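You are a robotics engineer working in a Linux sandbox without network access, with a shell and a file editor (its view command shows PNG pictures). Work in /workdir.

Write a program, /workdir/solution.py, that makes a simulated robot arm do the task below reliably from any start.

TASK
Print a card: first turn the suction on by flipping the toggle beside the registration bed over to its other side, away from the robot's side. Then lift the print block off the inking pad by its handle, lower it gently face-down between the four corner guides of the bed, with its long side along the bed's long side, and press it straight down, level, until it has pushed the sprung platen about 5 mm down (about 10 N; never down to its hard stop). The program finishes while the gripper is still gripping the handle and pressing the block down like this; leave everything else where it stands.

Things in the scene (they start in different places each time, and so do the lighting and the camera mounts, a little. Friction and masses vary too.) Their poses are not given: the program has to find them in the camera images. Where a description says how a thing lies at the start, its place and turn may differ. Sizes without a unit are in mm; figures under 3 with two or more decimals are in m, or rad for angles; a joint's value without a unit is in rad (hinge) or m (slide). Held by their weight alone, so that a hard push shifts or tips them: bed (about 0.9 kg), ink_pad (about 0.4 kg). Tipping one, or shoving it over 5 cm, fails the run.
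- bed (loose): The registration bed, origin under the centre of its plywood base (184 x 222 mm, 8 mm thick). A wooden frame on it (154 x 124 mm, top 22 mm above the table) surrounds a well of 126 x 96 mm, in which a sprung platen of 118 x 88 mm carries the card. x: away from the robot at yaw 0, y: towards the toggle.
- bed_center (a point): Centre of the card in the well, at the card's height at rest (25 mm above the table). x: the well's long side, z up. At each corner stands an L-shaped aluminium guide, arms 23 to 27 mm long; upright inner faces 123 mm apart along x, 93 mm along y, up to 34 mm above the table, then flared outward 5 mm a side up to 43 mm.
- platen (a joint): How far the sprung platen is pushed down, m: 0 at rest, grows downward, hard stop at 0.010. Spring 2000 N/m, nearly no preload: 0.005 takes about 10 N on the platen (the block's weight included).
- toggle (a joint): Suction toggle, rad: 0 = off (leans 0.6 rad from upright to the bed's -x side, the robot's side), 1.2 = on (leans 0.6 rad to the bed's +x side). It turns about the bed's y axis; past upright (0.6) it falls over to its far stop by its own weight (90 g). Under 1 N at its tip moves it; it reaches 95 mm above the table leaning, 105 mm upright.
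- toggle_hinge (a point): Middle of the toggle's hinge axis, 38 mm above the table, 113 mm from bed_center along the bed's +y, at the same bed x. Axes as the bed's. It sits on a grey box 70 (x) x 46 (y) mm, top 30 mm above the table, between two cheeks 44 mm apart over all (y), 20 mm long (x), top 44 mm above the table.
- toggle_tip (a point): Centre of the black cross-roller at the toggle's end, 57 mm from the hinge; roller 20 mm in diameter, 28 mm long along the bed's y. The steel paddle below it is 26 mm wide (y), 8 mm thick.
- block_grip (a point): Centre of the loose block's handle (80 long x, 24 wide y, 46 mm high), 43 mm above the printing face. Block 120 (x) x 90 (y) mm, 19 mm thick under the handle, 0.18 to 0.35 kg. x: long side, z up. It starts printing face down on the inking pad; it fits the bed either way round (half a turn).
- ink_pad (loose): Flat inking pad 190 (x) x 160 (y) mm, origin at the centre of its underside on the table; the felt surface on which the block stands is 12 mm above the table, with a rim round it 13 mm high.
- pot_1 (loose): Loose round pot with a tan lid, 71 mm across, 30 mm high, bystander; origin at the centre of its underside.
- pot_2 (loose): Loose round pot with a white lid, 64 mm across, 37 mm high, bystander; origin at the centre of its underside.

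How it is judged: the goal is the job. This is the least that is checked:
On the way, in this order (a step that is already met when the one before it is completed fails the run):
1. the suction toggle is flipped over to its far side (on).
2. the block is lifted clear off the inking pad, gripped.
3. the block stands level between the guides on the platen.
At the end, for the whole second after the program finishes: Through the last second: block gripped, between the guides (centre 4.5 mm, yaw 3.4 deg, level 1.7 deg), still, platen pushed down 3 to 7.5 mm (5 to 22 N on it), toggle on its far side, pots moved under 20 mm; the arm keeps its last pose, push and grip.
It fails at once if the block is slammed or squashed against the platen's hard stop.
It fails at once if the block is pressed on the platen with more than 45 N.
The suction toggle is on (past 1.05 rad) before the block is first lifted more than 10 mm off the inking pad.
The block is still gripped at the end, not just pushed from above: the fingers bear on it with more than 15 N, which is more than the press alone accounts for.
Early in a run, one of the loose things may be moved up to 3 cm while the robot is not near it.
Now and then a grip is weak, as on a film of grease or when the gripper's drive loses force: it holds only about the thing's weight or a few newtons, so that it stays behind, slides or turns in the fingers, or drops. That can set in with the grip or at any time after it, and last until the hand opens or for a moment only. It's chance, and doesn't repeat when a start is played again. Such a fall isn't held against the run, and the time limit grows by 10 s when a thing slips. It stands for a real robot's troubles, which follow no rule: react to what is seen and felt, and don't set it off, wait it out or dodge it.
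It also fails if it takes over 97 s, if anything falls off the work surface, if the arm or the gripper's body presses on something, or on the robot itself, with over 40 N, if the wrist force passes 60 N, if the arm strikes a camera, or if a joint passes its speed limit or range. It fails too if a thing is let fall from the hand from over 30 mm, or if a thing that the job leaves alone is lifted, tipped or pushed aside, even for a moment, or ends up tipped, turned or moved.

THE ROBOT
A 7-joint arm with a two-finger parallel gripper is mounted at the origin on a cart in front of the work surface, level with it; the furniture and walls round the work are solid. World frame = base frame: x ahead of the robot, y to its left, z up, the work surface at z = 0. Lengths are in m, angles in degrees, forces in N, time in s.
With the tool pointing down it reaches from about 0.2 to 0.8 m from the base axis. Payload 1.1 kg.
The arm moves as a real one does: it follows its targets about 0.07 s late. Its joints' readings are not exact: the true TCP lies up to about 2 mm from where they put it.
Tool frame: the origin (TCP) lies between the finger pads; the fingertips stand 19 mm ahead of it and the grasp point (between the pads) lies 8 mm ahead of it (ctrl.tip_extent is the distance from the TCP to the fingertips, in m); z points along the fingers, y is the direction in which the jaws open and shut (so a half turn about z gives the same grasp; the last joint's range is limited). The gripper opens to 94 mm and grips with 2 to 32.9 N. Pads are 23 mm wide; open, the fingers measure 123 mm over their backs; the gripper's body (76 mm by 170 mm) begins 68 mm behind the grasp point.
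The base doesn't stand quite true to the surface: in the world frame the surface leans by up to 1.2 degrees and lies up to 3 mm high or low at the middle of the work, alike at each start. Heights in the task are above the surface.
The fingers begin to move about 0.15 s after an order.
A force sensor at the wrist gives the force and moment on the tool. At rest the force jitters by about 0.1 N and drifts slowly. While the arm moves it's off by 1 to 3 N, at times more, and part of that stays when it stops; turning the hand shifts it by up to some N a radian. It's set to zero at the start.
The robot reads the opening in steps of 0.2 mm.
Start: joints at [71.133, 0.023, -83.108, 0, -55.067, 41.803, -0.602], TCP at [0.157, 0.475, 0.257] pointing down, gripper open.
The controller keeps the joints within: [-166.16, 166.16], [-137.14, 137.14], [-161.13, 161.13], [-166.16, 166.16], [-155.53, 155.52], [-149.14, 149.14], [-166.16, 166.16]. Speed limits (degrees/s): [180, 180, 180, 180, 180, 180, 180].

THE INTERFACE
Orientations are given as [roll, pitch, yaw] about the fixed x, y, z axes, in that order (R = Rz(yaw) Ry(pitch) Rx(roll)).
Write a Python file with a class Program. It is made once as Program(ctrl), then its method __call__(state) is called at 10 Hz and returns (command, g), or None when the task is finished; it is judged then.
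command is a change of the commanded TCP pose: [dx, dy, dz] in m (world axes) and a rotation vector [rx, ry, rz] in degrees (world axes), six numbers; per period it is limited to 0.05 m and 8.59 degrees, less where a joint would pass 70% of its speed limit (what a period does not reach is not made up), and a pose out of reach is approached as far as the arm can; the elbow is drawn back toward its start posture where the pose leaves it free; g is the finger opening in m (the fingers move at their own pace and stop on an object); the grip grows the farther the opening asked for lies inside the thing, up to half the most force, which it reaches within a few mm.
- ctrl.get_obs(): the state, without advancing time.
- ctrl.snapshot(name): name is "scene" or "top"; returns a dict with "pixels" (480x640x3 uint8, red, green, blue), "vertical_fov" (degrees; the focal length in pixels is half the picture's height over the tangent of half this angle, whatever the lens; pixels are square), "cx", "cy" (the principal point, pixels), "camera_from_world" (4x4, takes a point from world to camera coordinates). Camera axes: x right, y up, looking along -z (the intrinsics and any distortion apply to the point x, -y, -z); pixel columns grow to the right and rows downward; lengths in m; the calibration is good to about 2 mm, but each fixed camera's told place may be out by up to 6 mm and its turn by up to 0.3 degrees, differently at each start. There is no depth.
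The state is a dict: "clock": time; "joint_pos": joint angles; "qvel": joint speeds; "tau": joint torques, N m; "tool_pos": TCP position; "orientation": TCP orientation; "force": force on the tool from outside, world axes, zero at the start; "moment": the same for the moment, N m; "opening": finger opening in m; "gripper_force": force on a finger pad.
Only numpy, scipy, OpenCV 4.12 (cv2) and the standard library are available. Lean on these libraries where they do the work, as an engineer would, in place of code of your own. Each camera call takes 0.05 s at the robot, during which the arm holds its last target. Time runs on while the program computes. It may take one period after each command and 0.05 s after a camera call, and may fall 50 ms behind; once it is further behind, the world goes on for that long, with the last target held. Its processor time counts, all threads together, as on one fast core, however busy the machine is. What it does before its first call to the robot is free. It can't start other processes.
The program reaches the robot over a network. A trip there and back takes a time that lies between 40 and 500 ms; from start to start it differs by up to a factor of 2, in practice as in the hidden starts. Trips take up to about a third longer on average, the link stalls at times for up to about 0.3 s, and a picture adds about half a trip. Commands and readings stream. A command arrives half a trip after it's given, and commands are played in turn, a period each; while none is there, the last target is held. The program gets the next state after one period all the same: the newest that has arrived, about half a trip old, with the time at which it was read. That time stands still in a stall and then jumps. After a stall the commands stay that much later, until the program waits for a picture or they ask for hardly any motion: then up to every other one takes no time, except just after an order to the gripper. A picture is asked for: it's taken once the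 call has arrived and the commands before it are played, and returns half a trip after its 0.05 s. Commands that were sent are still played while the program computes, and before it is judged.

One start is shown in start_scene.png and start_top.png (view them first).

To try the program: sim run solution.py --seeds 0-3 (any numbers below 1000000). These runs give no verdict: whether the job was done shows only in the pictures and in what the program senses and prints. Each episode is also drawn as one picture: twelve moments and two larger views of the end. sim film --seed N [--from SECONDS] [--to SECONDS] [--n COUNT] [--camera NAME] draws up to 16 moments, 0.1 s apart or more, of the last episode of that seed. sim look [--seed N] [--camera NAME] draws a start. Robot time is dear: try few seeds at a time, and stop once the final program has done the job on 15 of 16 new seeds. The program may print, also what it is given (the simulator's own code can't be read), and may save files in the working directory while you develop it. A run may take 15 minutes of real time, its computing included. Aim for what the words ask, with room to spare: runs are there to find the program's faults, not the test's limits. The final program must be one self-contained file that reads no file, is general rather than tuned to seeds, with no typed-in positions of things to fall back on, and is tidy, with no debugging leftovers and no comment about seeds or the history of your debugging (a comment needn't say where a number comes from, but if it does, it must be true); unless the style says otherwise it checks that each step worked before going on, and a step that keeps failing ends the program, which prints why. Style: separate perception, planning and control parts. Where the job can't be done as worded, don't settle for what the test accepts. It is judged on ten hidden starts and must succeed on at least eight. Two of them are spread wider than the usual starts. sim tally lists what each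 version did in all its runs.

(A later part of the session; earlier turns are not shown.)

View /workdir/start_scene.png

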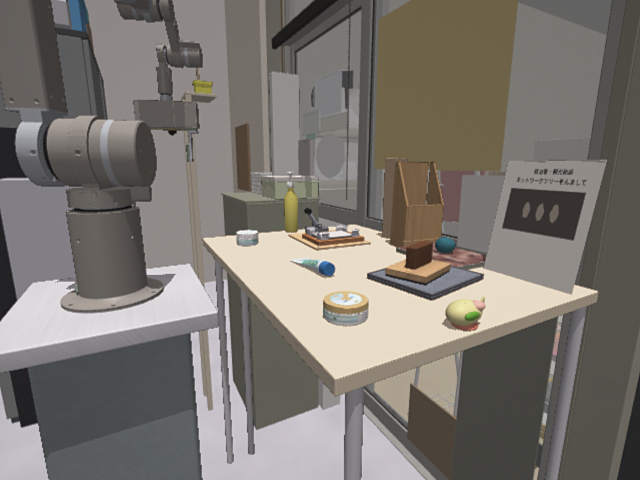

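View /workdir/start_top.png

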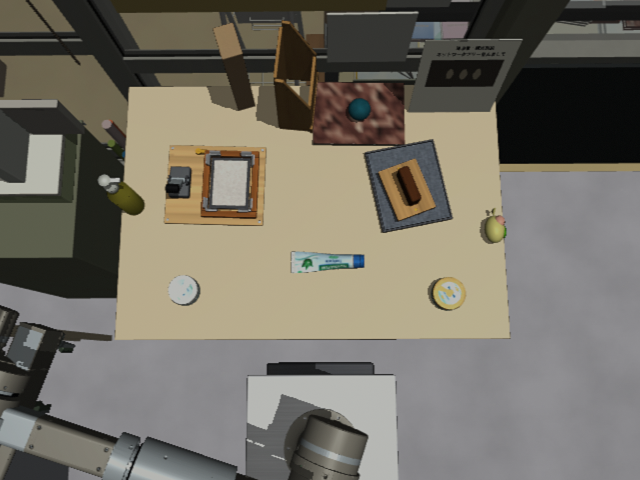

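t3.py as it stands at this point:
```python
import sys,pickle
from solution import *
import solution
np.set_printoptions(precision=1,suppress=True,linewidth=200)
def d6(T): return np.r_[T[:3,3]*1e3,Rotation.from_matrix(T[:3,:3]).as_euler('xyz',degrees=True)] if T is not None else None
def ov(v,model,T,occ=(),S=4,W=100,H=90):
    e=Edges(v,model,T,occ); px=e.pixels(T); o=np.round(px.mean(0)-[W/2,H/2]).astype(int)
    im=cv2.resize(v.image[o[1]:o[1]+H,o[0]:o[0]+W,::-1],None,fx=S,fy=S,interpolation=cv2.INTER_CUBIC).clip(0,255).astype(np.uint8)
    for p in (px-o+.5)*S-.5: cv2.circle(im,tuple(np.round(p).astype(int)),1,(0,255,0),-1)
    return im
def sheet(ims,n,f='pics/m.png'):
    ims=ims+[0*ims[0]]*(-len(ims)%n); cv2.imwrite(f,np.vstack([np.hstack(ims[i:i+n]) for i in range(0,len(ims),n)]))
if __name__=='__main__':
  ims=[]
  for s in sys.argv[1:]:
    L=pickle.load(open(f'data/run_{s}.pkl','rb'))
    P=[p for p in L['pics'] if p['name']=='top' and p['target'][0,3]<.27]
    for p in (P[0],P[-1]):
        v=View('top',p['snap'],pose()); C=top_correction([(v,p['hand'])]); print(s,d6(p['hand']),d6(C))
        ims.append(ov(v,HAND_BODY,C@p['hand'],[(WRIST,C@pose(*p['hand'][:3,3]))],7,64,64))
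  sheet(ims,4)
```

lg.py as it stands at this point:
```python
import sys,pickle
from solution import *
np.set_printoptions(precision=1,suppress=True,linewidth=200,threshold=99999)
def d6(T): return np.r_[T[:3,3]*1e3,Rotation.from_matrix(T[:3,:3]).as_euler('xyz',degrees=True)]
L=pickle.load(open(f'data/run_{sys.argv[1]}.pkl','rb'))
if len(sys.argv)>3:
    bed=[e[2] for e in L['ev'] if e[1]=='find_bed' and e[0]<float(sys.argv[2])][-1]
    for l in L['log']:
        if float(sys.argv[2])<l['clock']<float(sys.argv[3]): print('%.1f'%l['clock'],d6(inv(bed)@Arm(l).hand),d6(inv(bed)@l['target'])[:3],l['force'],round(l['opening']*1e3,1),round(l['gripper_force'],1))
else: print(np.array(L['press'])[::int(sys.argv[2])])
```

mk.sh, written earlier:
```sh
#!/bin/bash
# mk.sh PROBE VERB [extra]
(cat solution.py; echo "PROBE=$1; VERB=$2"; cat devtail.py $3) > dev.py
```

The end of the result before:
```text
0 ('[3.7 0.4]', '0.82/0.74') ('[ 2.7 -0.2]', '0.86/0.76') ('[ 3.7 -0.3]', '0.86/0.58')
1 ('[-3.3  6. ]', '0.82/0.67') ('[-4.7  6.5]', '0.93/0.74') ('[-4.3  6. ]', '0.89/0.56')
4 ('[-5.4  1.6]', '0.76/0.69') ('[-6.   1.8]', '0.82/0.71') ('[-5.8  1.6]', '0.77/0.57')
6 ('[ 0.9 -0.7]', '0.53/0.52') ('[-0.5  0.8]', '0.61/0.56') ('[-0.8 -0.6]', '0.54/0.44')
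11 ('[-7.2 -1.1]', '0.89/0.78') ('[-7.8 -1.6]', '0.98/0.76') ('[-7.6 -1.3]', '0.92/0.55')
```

```bash
cd /workdir; for s in $(seq 36 99); do p=$(sim look --seed $s --camera top | awk '{print $2}'); mv $p data/look_top_$s.png; done
cat > t6.py <<'E'
from t3 import *
snap=pickle.load(open('data/s3.pkl','rb'))['top']
ob=solution.best_fit; os_=solution.search; S=[]
def bf(f): r=ob(f); S.append(r.support); S.extend(d6(r.poses[0])[[0,1,5]]); return r
def se(*a): r=os_(*a); S.append(r[0]); return r
solution.best_fit=bf; solution.search=se
R=[]
for s in range(100):
    v=View('top',dict(snap,pixels=cv2.imread(f'data/look_top_{s}.png')[...,::-1]),pose()); S.clear()
    a,b=find_bed(v),find_block(v); R.append(list(S))
    if a is None or b is None: print('miss',s)
R=np.array(R); np.set_printoptions(precision=2); print(R.min(0),R.max(0),np.median(R,0),sep='\n')
w=sorted({int(i) for c in(0,1,5,6) for i in R[:,c].argsort()[:3]})
for i in w: print(i,R[i])
sheet([cv2.imread(f'data/look_top_{s}.png')[70:350,110:520] for s in w],4)
E
python3 t6.py
```

View /workdir/pics/m.png

```bash
cd /workdir; ./mk.sh 1 0; sim run dev.py --seeds 4,6,8,13
```

```text
[   0.64    0.55  453.89 -269.47  -19.66    0.62    0.64  447.91 -263.28  -31.43]
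[  0.78   0.9  596.86 224.91  20.21   0.88   0.94 616.55 266.99  21.15]
[   0.72    0.76  532.77 -142.58    0.24    0.79    0.86  523.95  144.68   -0.37]
11 [   0.65    0.65  453.89  173.72  -17.7     0.74    0.86  483.99 -187.77  -10.84]
20 [   0.68    0.78  538.6  -234.34    0.93    0.62    0.8   546.68  190.66    9.8 ]
22 [   0.64    0.81  513.33 -168.23    3.89    0.84    0.9   504.65  175.24   12.33]
25 [   0.64    0.56  555.48  107.2    -6.63    0.76    0.83  447.91 -195.69   -2.21]
31 [   0.7     0.7   562.21 -221.71    2.65    0.85    0.64  547.38  145.32   -0.76]
63 [   0.77    0.57  500.14 -252.67   -0.45    0.79    0.81  490.35  243.17   -7.87]
68 [   0.68    0.71  538.52  109.19    2.11    0.74    0.69  454.6  -212.83    1.15]
71 [   0.73    0.78  556.75  179.19    3.18    0.69    0.69  509.74 -181.82  -12.68]
83 [   0.72    0.55  567.75   99.09   -7.39    0.77    0.84  548.19 -175.23    7.49]
94 [   0.77    0.66  511.27 -225.35  -17.29    0.64    0.8   552.79  172.08   20.02]
```

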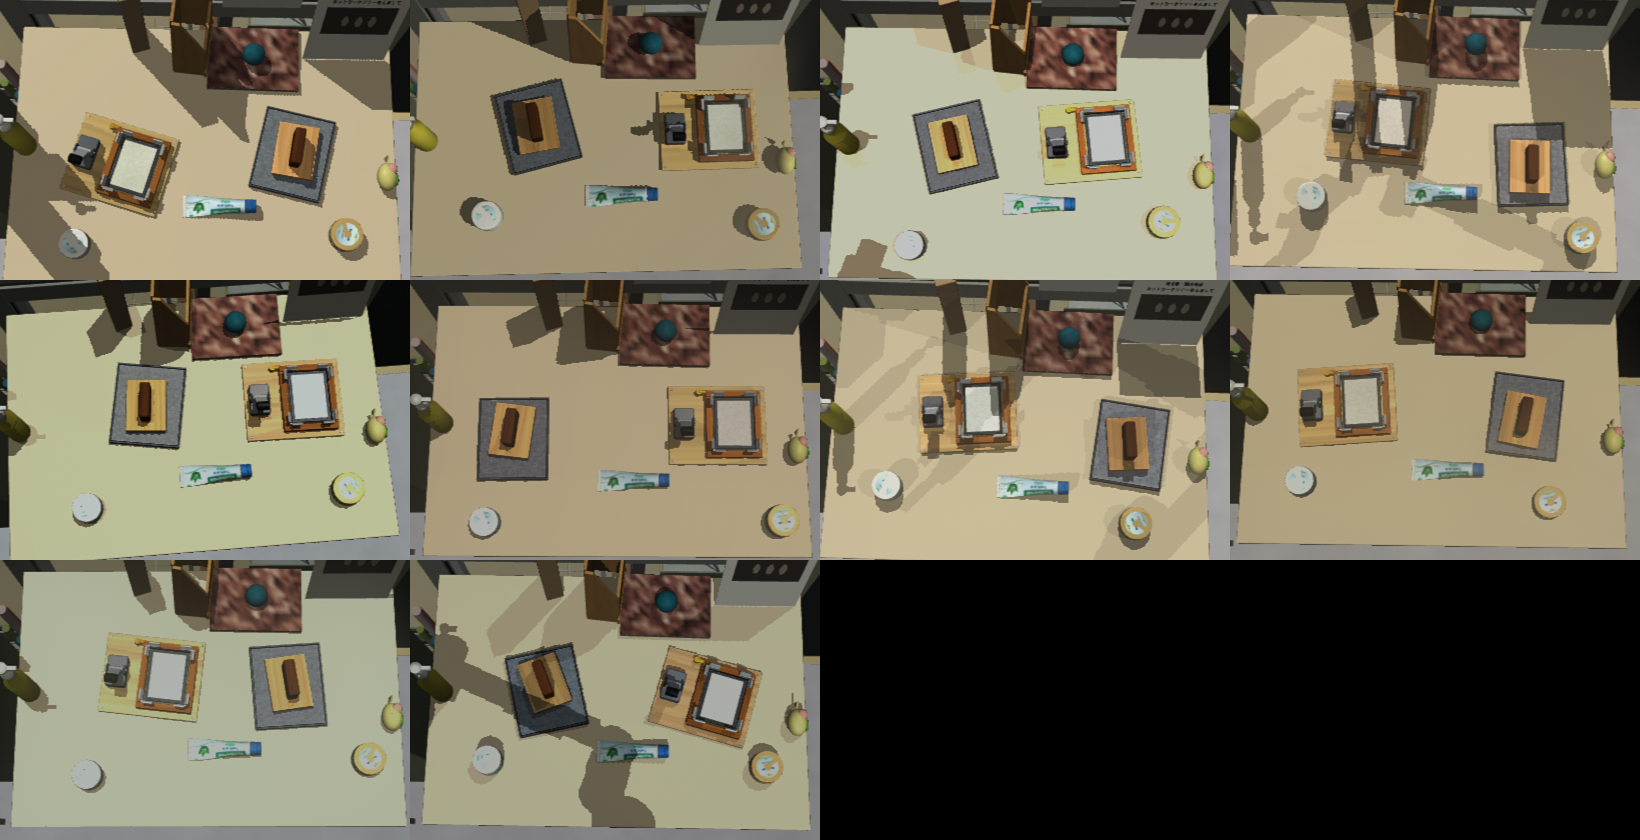

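```text
seed 4: ran (56.46 s, 2.3 s of it while the program computed)
  peaks (forces smoothed over 0.04 s; joint_speed as a share of its limit): {'wrist_N': 6.51, 'joint_speed': 0.45}
  printed:
    touch 36.3 [ 0.7 -0.1 35.5] [-0.2  1.   1.5]
    touch 40.8 [-0.3  5.1 31.6] [ 0.2 -1.2  1. ]
    inserted 44.7 centre [0.  2.6] grip [2.7, -0.8, -47.0, 0.0, 0.0, 0.0]
    end 54.2 block [-0.1  2.7 21.5] F [-3.5 -1.7  8.7] cop [17.7  2.5] grip 16.4 maxFz 8.8
    Done: the suction is on and the block is pressed onto the card.
seed 6: ran (63.23 s, 2.23 s of it while the program computed)
  peaks (forces smoothed over 0.04 s; joint_speed as a share of its limit): {'wrist_N': 8.22, 'joint_speed': 0.48}
  printed:
    inserted 41.1 centre [0. 0.] grip [1.8, -1.9, -47.0, 0.0, 0.0, 0.0]
    At 51.2 s: the press did not become steady.
    end 61.0 block [ 0.  -0.6 22.6] F [-3.4  2.2  8.8] cop [  7.  -27.3] grip 16.5 maxFz 9.6
    Done: the suction is on and the block is pressed onto the card.
seed 8: ran (47.77 s, 2.19 s of it while the program computed)
  peaks (forces smoothed over 0.04 s; joint_speed as a share of its limit): {'wrist_N': 7.37, 'joint_speed': 0.45}
  printed:
    inserted 37.2 centre [0. 0.] grip [0.0, -0.9, -47.0, 0.0, 0.0, 0.0]
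    end 45.6 block [ 0.1 -0.2 21.4] F [-3.   0.8  8.8] cop [  8.6 -33.3] grip 16.5 maxFz 8.8
    Done: the suction is on and the block is pressed onto the card.
seed 13: ran (53.23 s, 2.23 s of it while the program computed)
  peaks (forces smoothed over 0.04 s; joint_speed as a share of its limit): {'wrist_N': 8.78, 'joint_speed': 0.45}
  printed:
    touch 40.8 [ 0.3 -0.4 29.4] [-0.2 -0.3  2.1]
    inserted 41.0 centre [0. 0.] grip [0.4, 0.5, -47.0, 0.0, 0.0, 0.0]
    At 43.5 s: the block jammed above the card.
    end 51.0 block [ 0.2  0.2 21.4] F [-1.6  0.9  9. ] cop [-26.7   7.2] grip 16.4 maxFz 9.4
    Done: the suction is on and the block is pressed onto the card.
seed 4 drawn, picture: /workdir/pics/film_20_4.png
seed 6 drawn, picture: /workdir/pics/film_20_6.png
seed 8 drawn, picture: /workdir/pics/film_20_8.png
seed 13 drawn, picture: /workdir/pics/film_20_13.png
4 run
```

```bash
cd /workdir; python3 lg.py 13 1 | awk '$2>40 && $2<44'; python3 lg.py 13 4 | awk '$2>44'; echo; python3 lg.py 6 4 | awk '$2>40 && $2<52'; echo; python3 lg.py 4 2 | awk '$2>35.5 && $2<48'; python3 lg.py 4 36.2 38
python3 -c "
from t3 import *
for s in (4,6,8,13):
  for e in pickle.load(open(f'data/run_{s}.pkl','rb'))['ev']: print(s,round(e[0],1),e[1],d6(e[2]))"
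```

```text
 [ 40.1  -0.   -0.4  31.2  28.8  -0.3  -0.3  -0.5  64.   63.5   0.    0.   -0.1  -0.3  16.4]
 [ 40.2  -0.   -0.4  30.9  28.5  -0.3  -0.2  -0.4  52.   28.7   0.    0.   -0.1  -0.3  16.4]
 [ 40.3   0.   -0.4  30.6  28.2  -0.1  -0.2  -0.3  27.4  39.    0.    0.   -0.1  -0.3  16.4]
 [ 40.4   0.2  -0.4  30.2  27.9   0.   -0.3  -0.3   7.2  62.2   0.    0.   -0.1  -0.3  16.4]
 [ 40.5   0.1  -0.4  29.9  27.5   0.   -0.3  -0.4  16.   65.3   0.    0.   -0.1  -0.3  16.4]
 [ 40.6   0.2  -0.4  29.8  27.2  -0.1  -0.4   0.3 -11.1  72.6   0.    0.   -0.1  -0.3  16.4]
 [ 40.7   0.3  -0.4  29.6  26.9  -0.2  -0.4   1.2 -66.7  36.8   0.    0.   -0.1  -0.3  16.4]
 [ 41.    0.5  -0.4  28.1  31.9   0.7  -0.3   0.  -41.3  48.8   0.    0.   -0.1  -0.3  16.4]
 [ 41.1   0.5  -0.4  27.8  31.6   0.9  -0.1  -0.2 -24.3  28.8   0.    0.   -0.1  -0.3  16.4]
 [ 41.2   0.5  -0.4  27.6  31.3   1.   -0.1  -0.2  -8.5  17.8   0.    0.   -0.1  -0.3  16.4]
 [ 41.3   0.5  -0.4  27.5  31.    1.1  -0.1  -0.2  22.7  14.1   0.    0.   -0.1  -0.3  16.4]
 [ 41.4  -0.2  -0.3  27.5  30.6   1.6  -0.   -0.7  42.2  54.7   0.    0.   -0.1  -0.3  16.4]
 [ 41.5  -0.7  -0.2  27.5  30.3   2.4  -0.   -1.1  40.7  66.8   0.    0.   -0.1  -0.3  16.4]
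 [ 41.6  -1.1  -0.2  27.5  30.    2.7  -0.2  -1.1  55.8  37.8   0.    0.   -0.1  -0.3  16.4]
 [ 41.7  -1.8  -0.1  27.7  29.6   2.5  -0.1  -1.1  97.8  15.9   0.    0.   -0.1  -0.3  16.4]
 [ 41.8  -1.8  -0.2  29.2  29.3   1.5  -0.1  -0.9 112.2  21.3   0.    0.   -0.1  -0.3  16.4]
 [ 41.9  -2.   -0.1  29.9  29.    0.4  -0.1  -0.6  52.9  26.7   0.    0.   -0.1  -0.3  16.4]
 [ 42.   -2.   -0.2  30.1  28.6  -0.    0.   -0.4  12.3  -6.6   0.    0.   -0.1  -0.3  16.4]
 [ 42.1  -1.9  -0.2  30.1  28.3  -0.1   0.1  -0.4  19.1 -21.1   0.    0.   -0.1  -0.3  16.4]
 [ 42.2  -1.8  -0.2  30.2  28.   -0.    0.2  -0.4  17.  -41.2   0.    0.   -0.1  -0.3  16.4]
 [ 42.3  -1.4  -0.2  30.1  27.7   0.2   0.2  -0.3 -33.4 -37.5   0.    0.   -0.1  -0.3  16.4]
 [ 42.4  -1.1  -0.3  30.1  27.3   0.2   0.1  -0.3 -48.2  -5.    0.    0.   -0.1  -0.3  16.4]
 [ 42.5  -0.8  -0.3  30.1  27.    0.1  -0.1  -0.4 -34.9  18.1   0.    0.   -0.1  -0.3  16.4]
 [ 42.6  -0.5  -0.3  30.1  26.7   0.   -0.1  -0.6 -18.5  35.8   0.    0.   -0.1  -0.3  16.4]
 [ 42.7   0.5  -0.4  30.3  26.3  -0.1  -0.3  -0.3  12.7  59.3   0.    0.   -0.1  -0.3  16.4]
 [ 42.8   0.9  -0.5  30.3  26.   -0.3  -0.    0.   68.7   9.2   0.    0.   -0.1  -0.3  16.4]
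 [ 42.9   1.4  -0.5  30.3  25.7  -0.4   0.2  -0.1  76.8 -35.7   0.    0.   -0.1  -0.3  16.4]
 [ 43.    1.7  -0.3  30.4  25.3  -0.2   0.1  -0.2  42.1 -10.4   0.    0.   -0.1  -0.3  16.4]
 [ 43.1   2.1  -0.1  30.4  25.3  -0.2  -0.   -0.2  28.1   9.8   0.    0.   -0.1  -0.3  16.4]
 [ 43.2   2.1  -0.1  30.4  25.3  -0.2  -0.1  -0.2  -7.6  23.8   0.    0.   -0.1  -0.3  16.4]
 [ 43.3   1.8  -0.1  29.7  25.3  -1.1   0.    0.4  52.6 -22.7   0.    0.   -0.1  -0.3  16.4]
 [ 43.4   1.7  -0.1  29.1  24.9  -2.5   0.1   3.1  70.7 -20.8   0.    0.   -0.1  -0.3  16.5]
 [ 47.6   0.2   1.2  24.8  24.   -0.4  -0.6   3.4  -6.6  22.9   0.    0.   -0.1  -0.3  16.4]
 [ 48.    0.2   0.5  24.8  22.7   0.1   1.1   3.2  -6.2  25.3   0.    0.   -0.1  -0.3  16.4]
 [ 48.4   0.1   0.4  24.5  21.6  -0.9   1.    5.7   3.5  18.8   0.    0.   -0.1  -0.3  16.4]
 [ 48.8   0.1   0.3  22.5  21.8  -0.6  -0.5   6.4 -37.5  20.4   0.    0.   -0.1  -0.3  16.4]
 [ 49.2   0.1   0.3  22.5  20.8  -0.8   0.3   6.5 -39.4  13.    0.    0.   -0.1  -0.3  16.4]
 [ 49.6   0.1   0.2  22.   20.4  -0.9   1.2   7.5 -38.3  11.5   0.    0.   -0.1  -0.3  16.4]
 [ 50.    0.2   0.2  21.7  20.6  -1.2   1.1   8.1 -35.9  11.8   0.    0.   -0.1  -0.3  16.4]
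 [ 50.4   0.2   0.2  21.3  20.4  -1.6   0.9   9.  -25.3   8.6   0.    0.   -0.1  -0.3  16.4]
 [ 50.8   0.2   0.2  21.4  20.4  -1.5   1.    9.1 -27.    6.5   0.    0.   -0.1  -0.3  16.4]]

 [ 40.3   0.3   0.3  29.6  27.5  -0.3  -0.3  -0.1  50.5  35.7   0.    0.   -0.1  -0.5  16.4]
 [ 40.7   0.4   0.3  28.3  26.2  -0.2  -0.2  -0.1  37.   34.3   0.    0.   -0.1  -0.5  16.4]
 [ 41.1   0.4   0.3  27.   24.9  -0.1  -0.2  -0.7  -5.8  20.    0.    0.   -0.2  -0.5  16.4]
 [ 41.5   0.4   0.3  25.7  23.6  -0.1  -0.4  -0.5 -18.2  66.4   0.    0.   -0.2  -0.5  16.4]
 [ 41.9   0.5   0.3  24.6  22.2  -0.1   0.    1.6 -63.5   3.5   0.    0.   -0.2  -0.5  16.4]
 [ 42.3   0.5   0.3  23.4  20.9  -0.7   0.7   3.6 -23.1 -34.3   0.    0.   -0.2  -0.5  16.4]
 [ 42.7   0.5   0.3  22.2  20.1  -0.7   2.1   6.1 -21.9 -23.    0.    0.   -0.2  -0.5  16.5]
 [ 43.1   0.5   0.3  21.5  20.2  -0.3   3.2   8.1 -20.6 -16.3   0.    0.   -0.2  -0.5  16.4]
 [ 43.5   0.5   0.3  21.4  20.3  -0.2   3.2   8.1 -21.  -15.9   0.    0.   -0.2  -0.5  16.4]
 [ 44.    0.5   0.3  21.4  20.3  -0.2   3.2   8.2 -22.1 -16.8   0.    0.   -0.2  -0.5  16.4]
 [ 44.4   0.5   0.3  21.5  20.2  -0.2   3.2   8.1 -20.8 -16.9   0.    0.   -0.2  -0.5  16.4]
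 [ 44.8   0.5   0.3  21.4  20.1  -0.3   3.1   8.1 -19.7 -12.8   0.    0.   -0.2  -0.5  16.4]
 [ 45.2   0.5   0.3  21.4  20.   -0.3   3.2   8.  -19.2 -15.3   0.    0.   -0.2  -0.5  16.4]
 [ 45.6   0.5   0.3  21.4  19.9  -0.2   3.2   8.1 -21.8 -16.5   0.    0.   -0.2  -0.5  16.4]
 [ 46.    0.5   0.3  21.4  19.8  -0.6   3.5   8.2 -22.5 -16.7   0.    0.   -0.2  -0.5  16.4]
 [ 46.4   0.5   0.3  21.4  19.7  -0.7   3.4   8.1 -20.5 -15.2   0.    0.   -0.2  -0.5  16.4]
 [ 46.8   0.5   0.3  21.4  19.6  -0.7   3.5   8.1 -19.  -15.9   0.    0.   -0.2  -0.5  16.4]
 [ 47.2   0.5   0.3  21.4  19.5  -0.8   3.3   8.  -18.9 -13.3   0.    0.   -0.2  -0.5  16.4]
 [ 47.6   0.5   0.3  21.4  19.4  -0.7   3.4   8.1 -20.8 -15.3   0.    0.   -0.2  -0.5  16.4]
 [ 48.    0.5   0.3  21.4  19.4  -0.7   3.4   8.1 -19.8 -15.6   0.    0.   -0.2  -0.5  16.4]
 [ 48.4   0.5   0.3  21.4  19.3  -1.2   3.7   8.2 -17.4 -16.6   0.    0.   -0.2  -0.5  16.4]
 [ 48.8   0.5   0.3  21.4  19.2  -1.2   3.8   8.1 -18.3 -18.8   0.    0.   -0.2  -0.5  16.4]
 [ 49.2   0.5   0.3  21.4  19.1  -1.2   3.7   8.1 -19.8 -16.1   0.    0.   -0.2  -0.5  16.4]
 [ 49.6   0.5   0.3  21.4  19.   -1.2   3.8   8.1 -18.9 -18.1   0.    0.   -0.2  -0.5  16.4]
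 [ 50.    0.5   0.3  21.4  19.   -1.3   3.8   8.2 -16.7 -18.7   0.    0.   -0.2  -0.5  16.4]
 [ 50.4   0.5   0.3  20.9  18.9  -1.    3.5   8.5 -18.2 -15.4   0.    0.   -0.2  -0.5  16.4]
 [ 50.8   0.5   0.3  20.7  18.8  -0.5   3.5   9.6 -19.6 -17.4   0.    0.   -0.2  -0.5  16.4]

 [  35.6    0.5   -0.2   37.5   35.4    0.     0.1    0.2  -10.1  -41.8    0.     0.     0.    -0.4   16.4]
 [  35.8    0.3   -0.4   36.8   34.8    0.1    0.1    0.1  -28.1  -22.2    0.     0.     0.    -0.4   16.4]
 [  36.     0.5   -0.3   36.2   34.1   -0.1    0.1    0.5    6.9  -17.1    0.     0.     0.    -0.4   16.4]
 [  36.2    0.6   -0.2   35.8   33.5   -0.1    0.7    1.    34.5  -73.3    0.     0.    -0.    -0.4   16.4]
 [  38.3    0.1    4.8   38.8   37.7    0.2    0.1   -0.1  -49.3  -27.7    0.     4.6    0.     0.    16.4]
 [  38.5    0.1    4.8   38.9   37.     0.2    0.1   -0.2  -49.6  -30.3    0.     4.6    0.     0.    16.4]
 [  38.7   -0.2    5.2   38.7   36.4    0.3   -0.1   -0.1  -48.5   -4.5    0.     4.6    0.    -0.    16.4]
 [  38.9   -0.     5.3   38.3   35.7   -0.1    0.2   -0.4   26.   -41.5    0.     4.6    0.    -0.1   16.4]
 [  39.1    0.2    5.4   37.9   35.     0.1    0.1   -0.3  -19.7  -41.     0.     4.6    0.    -0.1   16.4]
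 [  39.3    0.4    5.5   37.6   34.4   -0.1    0.3   -0.1   11.6  -74.7    0.     4.6   -0.    -0.2   16.4]
 [  39.5    0.6    5.6   37.2   33.7   -0.     0.2    0.     3.6  -45.9    0.     4.6   -0.    -0.2   16.4]
 [  39.7    0.7    5.7   36.8   33.1    0.2    0.2    0.2  -45.   -49.7    0.     4.6   -0.1   -0.3   16.4]
 [  39.9   -0.1    5.2   34.9   32.4   -0.2    0.5   -0.2   32.9 -109.8    0.     4.6   -0.1   -0.4   16.4]
 [  40.1   -0.2    5.1   34.2   31.7    0.1   -0.7    0.8    3.2  -24.4    0.     4.6   -0.1   -0.4   16.4]
 [  40.3   -0.4    5.1   33.1   31.1    0.    -0.4    0.5    1.8  -20.     0.     4.6   -0.1   -0.4   16.4]
 [  40.5   -0.3    5.1   32.6   30.4    0.2   -0.9    0.7  -56.2   23.2    0.     4.6   -0.1   -0.5   16.4]
 [  40.7   -0.3    5.1   32.    29.8    0.3   -1.1    0.9  -44.2   19.3    0.     4.6   -0.    -0.5   16.4]
 [  42.1   -1.3    3.5   33.8   33.7    0.2   -0.1    0.2  -39.6   20.9    0.     2.6    0.1   -0.1   16.4]
 [  42.3    0.     3.    34.7   33.1    0.3   -0.3    0.5  -44.1   48.1    0.     2.6    0.1   -0.1   16.4]
 [  42.5    0.2    2.8   34.8   32.4    0.2    0.1    0.4  -43.6  -15.3    0.     2.6    0.1   -0.1   16.4]
 [  42.7    0.2    2.8   34.8   31.8    0.5   -0.1    0.6  -84.9    4.     0.     2.6    0.1   -0.1   16.4]
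 [  42.9    0.2    2.8   34.8   31.1    0.4   -0.     0.6  -74.4    1.7    0.     2.6    0.1   -0.1   16.4]
 [  43.1    0.7    3.1   34.8   30.4    0.4    0.1    0.4  -79.   -31.9    0.     2.6    0.1   -0.1   16.4]
 [  43.3    1.1    3.3   34.8   29.8    0.3   -0.     0.2  -41.1   -2.3    0.     2.6    0.    -0.1   16.4]
 [  43.5    2.     3.8   34.9   29.1    0.2   -0.1    0.1  -54.2    1.     0.     2.6   -0.1   -0.2   16.4]
 [  43.7    1.8    3.8   33.6   28.5   -0.1    0.4    0.5 -135.4   -7.2    0.     2.6   -0.3   -0.3   16.4]
 [  43.9    0.1    2.7   30.    27.8    0.8   -0.    -0.5 -156.5  -17.     0.     2.6   -0.3   -0.3   16.4]
 [  44.1    0.2    2.8   29.4   27.1    0.6    0.4   -0.1 -107.   -80.4    0.     2.6   -0.3   -0.3   16.4]
 [  44.3   -0.     2.7   28.8   26.5    0.5    0.1    0.   -86.2  -41.3    0.     2.6   -0.3   -0.3   16.4]
 [  44.5    0.1    2.7   28.1   25.8    0.2    0.3    0.1  -34.2  -68.1    0.     2.6   -0.3   -0.3   16.4]
 [  44.7   -0.2    2.6   27.    25.2    0.5    0.2    0.5 -101.1  -47.7    0.     2.6   -0.3   -0.3   16.4]
 [  44.9   -0.3    2.5   26.5   24.5    0.2    0.1    0.3  -40.3  -33.8    0.     2.6   -0.3   -0.3   16.4]
 [  45.1   -0.     2.7   26.    23.8    0.     0.3    0.2   -6.6  -66.1    0.     2.6   -0.3   -0.3   16.4]
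 [  45.3   -0.1    2.7   25.5   23.2   -0.1    0.2    0.7   23.6  -32.5    0.     2.6   -0.3   -0.3   16.4]
 [  45.5   -0.1    2.7   25.    22.5   -0.6   -0.1    1.9   23.2   -0.     0.     2.6   -0.3   -0.3   16.4]
 [  45.7   -0.1    2.7   24.4   21.9   -1.1   -0.1    2.9   37.2    0.8    0.     2.6   -0.3   -0.3   16.4]
 [  45.9   -0.1    2.7   23.8   21.2   -1.7   -0.4    4.1   35.     3.     0.     2.6   -0.3   -0.3   16.4]
 [  46.1   -0.1    2.7   23.1   20.6   -2.1   -0.6    5.3   30.    -0.9    0.     2.6   -0.3   -0.3   16.4]
 [  46.3   -0.1    2.7   22.4   20.6   -2.5   -1.1    6.4   29.     7.7    0.     2.6   -0.3   -0.3   16.4]
 [  46.5   -0.1    2.7   21.9   20.5   -2.9   -1.3    7.7   23.3    3.     0.     2.6   -0.3   -0.3   16.4]
 [  46.7   -0.1    2.7   21.7   20.6   -3.    -1.3    8.2   21.4    2.     0.     2.6   -0.3   -0.3   16.4]
 [  46.9   -0.1    2.7   21.5   20.5   -3.1   -1.4    8.6   19.3    0.4    0.     2.6   -0.3   -0.3   16.4]
 [  47.1   -0.1    2.7   21.5   20.6   -3.1   -1.5    8.8   16.7    3.     0.     2.6   -0.3   -0.3   16.4]
 [  47.3   -0.1    2.7   21.5   20.7   -3.1   -1.4    8.7   18.     1.4    0.     2.6   -0.3   -0.3   16.4]
 [  47.5   -0.1    2.7   21.5   20.6   -3.2   -1.5    8.6   19.7    4.2    0.     2.6   -0.3   -0.3   16.4]
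 [  47.7   -0.1    2.7   21.5   20.6   -3.2   -1.5    8.7   20.1    3.     0.     2.6   -0.3   -0.3   16.4]
 [  47.9   -0.1    2.7   21.5   20.6   -3.2   -1.5    8.7   20.     2.4    0.     2.6   -0.3   -0.3   16.4]
36.3 [-2.2  0.8 82.5  0.  -0.2 -0. ] [-2.7  0.5 85. ] [ 0.3  2.2 -1.7] 24.0 16.4
36.4 [-2.1  0.8 82.3  0.  -0.2 -0. ] [-2.7  0.5 85. ] [ 0.2  2.3 -1.5] 24.0 16.4
36.5 [-2.1  0.8 82.   0.  -0.2 -0. ] [-2.7  1.8 85. ] [ 0.3  2.7 -0.8] 24.0 16.4
36.6 [-2.   0.9 81.6  0.  -0.2  0. ] [-2.7  4.1 85. ] [ 0.2  3.  -1.2] 24.0 16.4
36.7 [-2.1  0.9 81.5  0.  -0.2  0. ] [-2.7  5.4 85. ] [0.2 3.4 0.1] 24.0 16.4
36.8 [-2.2  0.8 81.6  0.  -0.2  0. ] [-2.7  5.4 85. ] [ 2.7  3.3 -0.7] 24.0 16.4
36.9 [-2.7  0.5 81.5 -0.  -0.1  0. ] [-2.7  5.4 85. ] [ 3.2  2.9 -1.4] 24.0 16.4
37.0 [-3.1  0.3 82.2 -0.1  0.1 -0.1] [-2.7  5.4 85. ] [ 1.7  2.5 -4.6] 24.0 16.4
37.1 [-2.5  0.6 84.5 -0.1  0.1 -0.3] [-2.7  5.4 85. ] [ 1.1  0.1 -4.1] 24.0 16.4
37.2 [-1.7  2.4 86.3 -0.  -0.1 -0.3] [-2.7  5.4 85. ] [ 0.6  1.2 -3.8] 24.0 16.4
37.3 [-1.8  3.6 86.6  0.  -0.1 -0.2] [-2.7  5.4 85. ] [-0.1  1.  -3.3] 24.0 16.4
37.3 [-1.8  3.6 86.6  0.  -0.1 -0.2] [-2.7  5.4 85. ] [-0.1  1.  -3.3] 24.0 16.4
37.5 [-2.7  5.  85.6 -0.  -0.1 -0. ] [-2.7  5.4 85. ] [ 0.5  1.1 -3.5] 24.0 16.4
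37.6 [-2.7  5.4 85.7 -0.  -0.1 -0. ] [-2.7  5.4 85. ] [ 0.3  1.2 -3.6] 24.0 16.4
37.7 [-2.7  5.6 85.8 -0.  -0.1 -0. ] [-2.7  5.4 85. ] [ 0.5  1.2 -3.5] 24.0 16.4
37.8 [-2.7  5.6 85.8 -0.  -0.1  0. ] [-2.7  5.4 85. ] [ 0.5  1.  -3.7] 24.0 16.4
37.9 [-2.7  5.7 85.8 -0.  -0.1  0. ] [-2.7  5.4 85. ] [ 0.5  1.1 -3.6] 24.0 16.4
38.0 [-2.7  5.7 85.8 -0.  -0.1  0. ] [-2.7  5.4 85. ] [ 0.4  1.  -3.5] 24.0 16.4
4 2.9 top_correction [-5.4  1.6  0.   0.   0.   0. ]
4 2.9 find_bed [574.1 177.7   0.    0.    0.  -14.7]
4 2.9 find_block [ 546.6 -170.2   12.     0.     0.    -5.8]
4 6.4 find_shifted [591.9 169.    0.    0.    0.  -14.6]
4 8.0 find_shifted None
4 15.3 top_correction [-5.7  1.5  0.   0.   0.   0. ]
4 15.3 find_bed [592.2 169.    0.    0.    0.  -14.7]
4 15.3 find_block [ 546.9 -170.1   12.     0.     0.    -5.8]
4 18.7 find_shifted None
4 23.6 find_held_block [  0.1  -0.1 -47.6   0.   -0.    0. ]
4 24.3 find_shifted None
4 28.1 find_held_block [  1.9  -0.5 -49.5   0.   -0.3   0. ]
4 30.3 find_held_block [  2.7  -0.8 -50.    0.   -0.    0. ]
6 2.9 top_correction [ 0.9 -0.7  0.   0.   0.   0. ]
6 2.9 find_bed [ 554.9 -244.4    0.     0.     0.     4.5]
6 2.9 find_block [577.7 165.   12.    0.    0.   -4.6]
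6 5.9 find_shifted [ 576.2 -247.3    0.     0.     0.     4.6]
6 7.5 find_shifted None
6 15.3 top_correction [-0.8 -0.9  0.   0.   0.   0. ]
6 15.3 find_bed [ 577.7 -247.2    0.     0.     0.     4.7]
6 15.3 find_block [579.4 165.2  12.    0.    0.   -4.6]
6 18.8 find_shifted None
6 24.0 find_held_block [  1.3  -0.4 -47.3   0.   -0.8  -0. ]
6 24.7 find_shifted None
6 30.4 find_held_block [  1.4  -1.6 -49.3  -0.   -0.6   0. ]
6 32.6 find_held_block [  1.8  -1.9 -49.6  -0.   -0.5  -0. ]
8 2.8 top_correction [ 0.  -2.2  0.   0.   0.   0. ]
8 2.8 find_bed [525.9 178.2   0.    0.    0.    9.8]
8 2.8 find_block [ 560.2 -185.1   12.     0.     0.   -10.9]
8 6.0 find_shifted [541.2 181.2   0.    0.    0.    9.6]
8 7.2 find_shifted None
8 14.8 top_correction [-0.7 -2.2  0.   0.   0.   0. ]
8 14.8 find_bed [542.  181.1   0.    0.    0.    9.6]
8 14.8 find_block [ 560.8 -185.1   12.     0.     0.   -10.9]
8 18.0 find_shifted None
8 22.7 find_held_block [  0.6  -0.1 -48.   -0.   -0.5  -0. ]
8 23.3 find_shifted None
8 27.0 find_held_block [  1.4  -0.8 -49.7  -0.   -0.6   0. ]
8 29.0 find_held_block [  0.   -0.9 -49.3   0.    1.8   0. ]
13 2.8 top_correction [3.4 1.3 0.  0.  0.  0. ]
13 2.8 find_bed [ 520.6 -139.5    0.     0.     0.    -8.3]
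13 2.8 find_block [605.  239.2  12.    0.    0.  -25. ]
13 5.9 find_shifted [ 520.8 -134.4    0.     0.     0.    -8.3]
13 7.4 find_shifted None
13 15.2 top_correction [3.2 1.2 0.  0.  0.  0. ]
13 15.2 find_bed [ 521.  -139.4    0.     0.     0.    -8.5]
13 15.2 find_block [605.2 239.3  12.    0.    0.  -25. ]
13 18.9 find_shifted None
13 24.1 find_held_block [ -0.3  -0.2 -47.3   0.    1.8  -0. ]
13 24.9 find_shifted None
13 30.3 find_held_block [  0.3   0.2 -48.2   0.   -1.1   0. ]
13 32.6 find_held_block [  0.4   0.5 -49.   -0.   -1.   -0. ]
```

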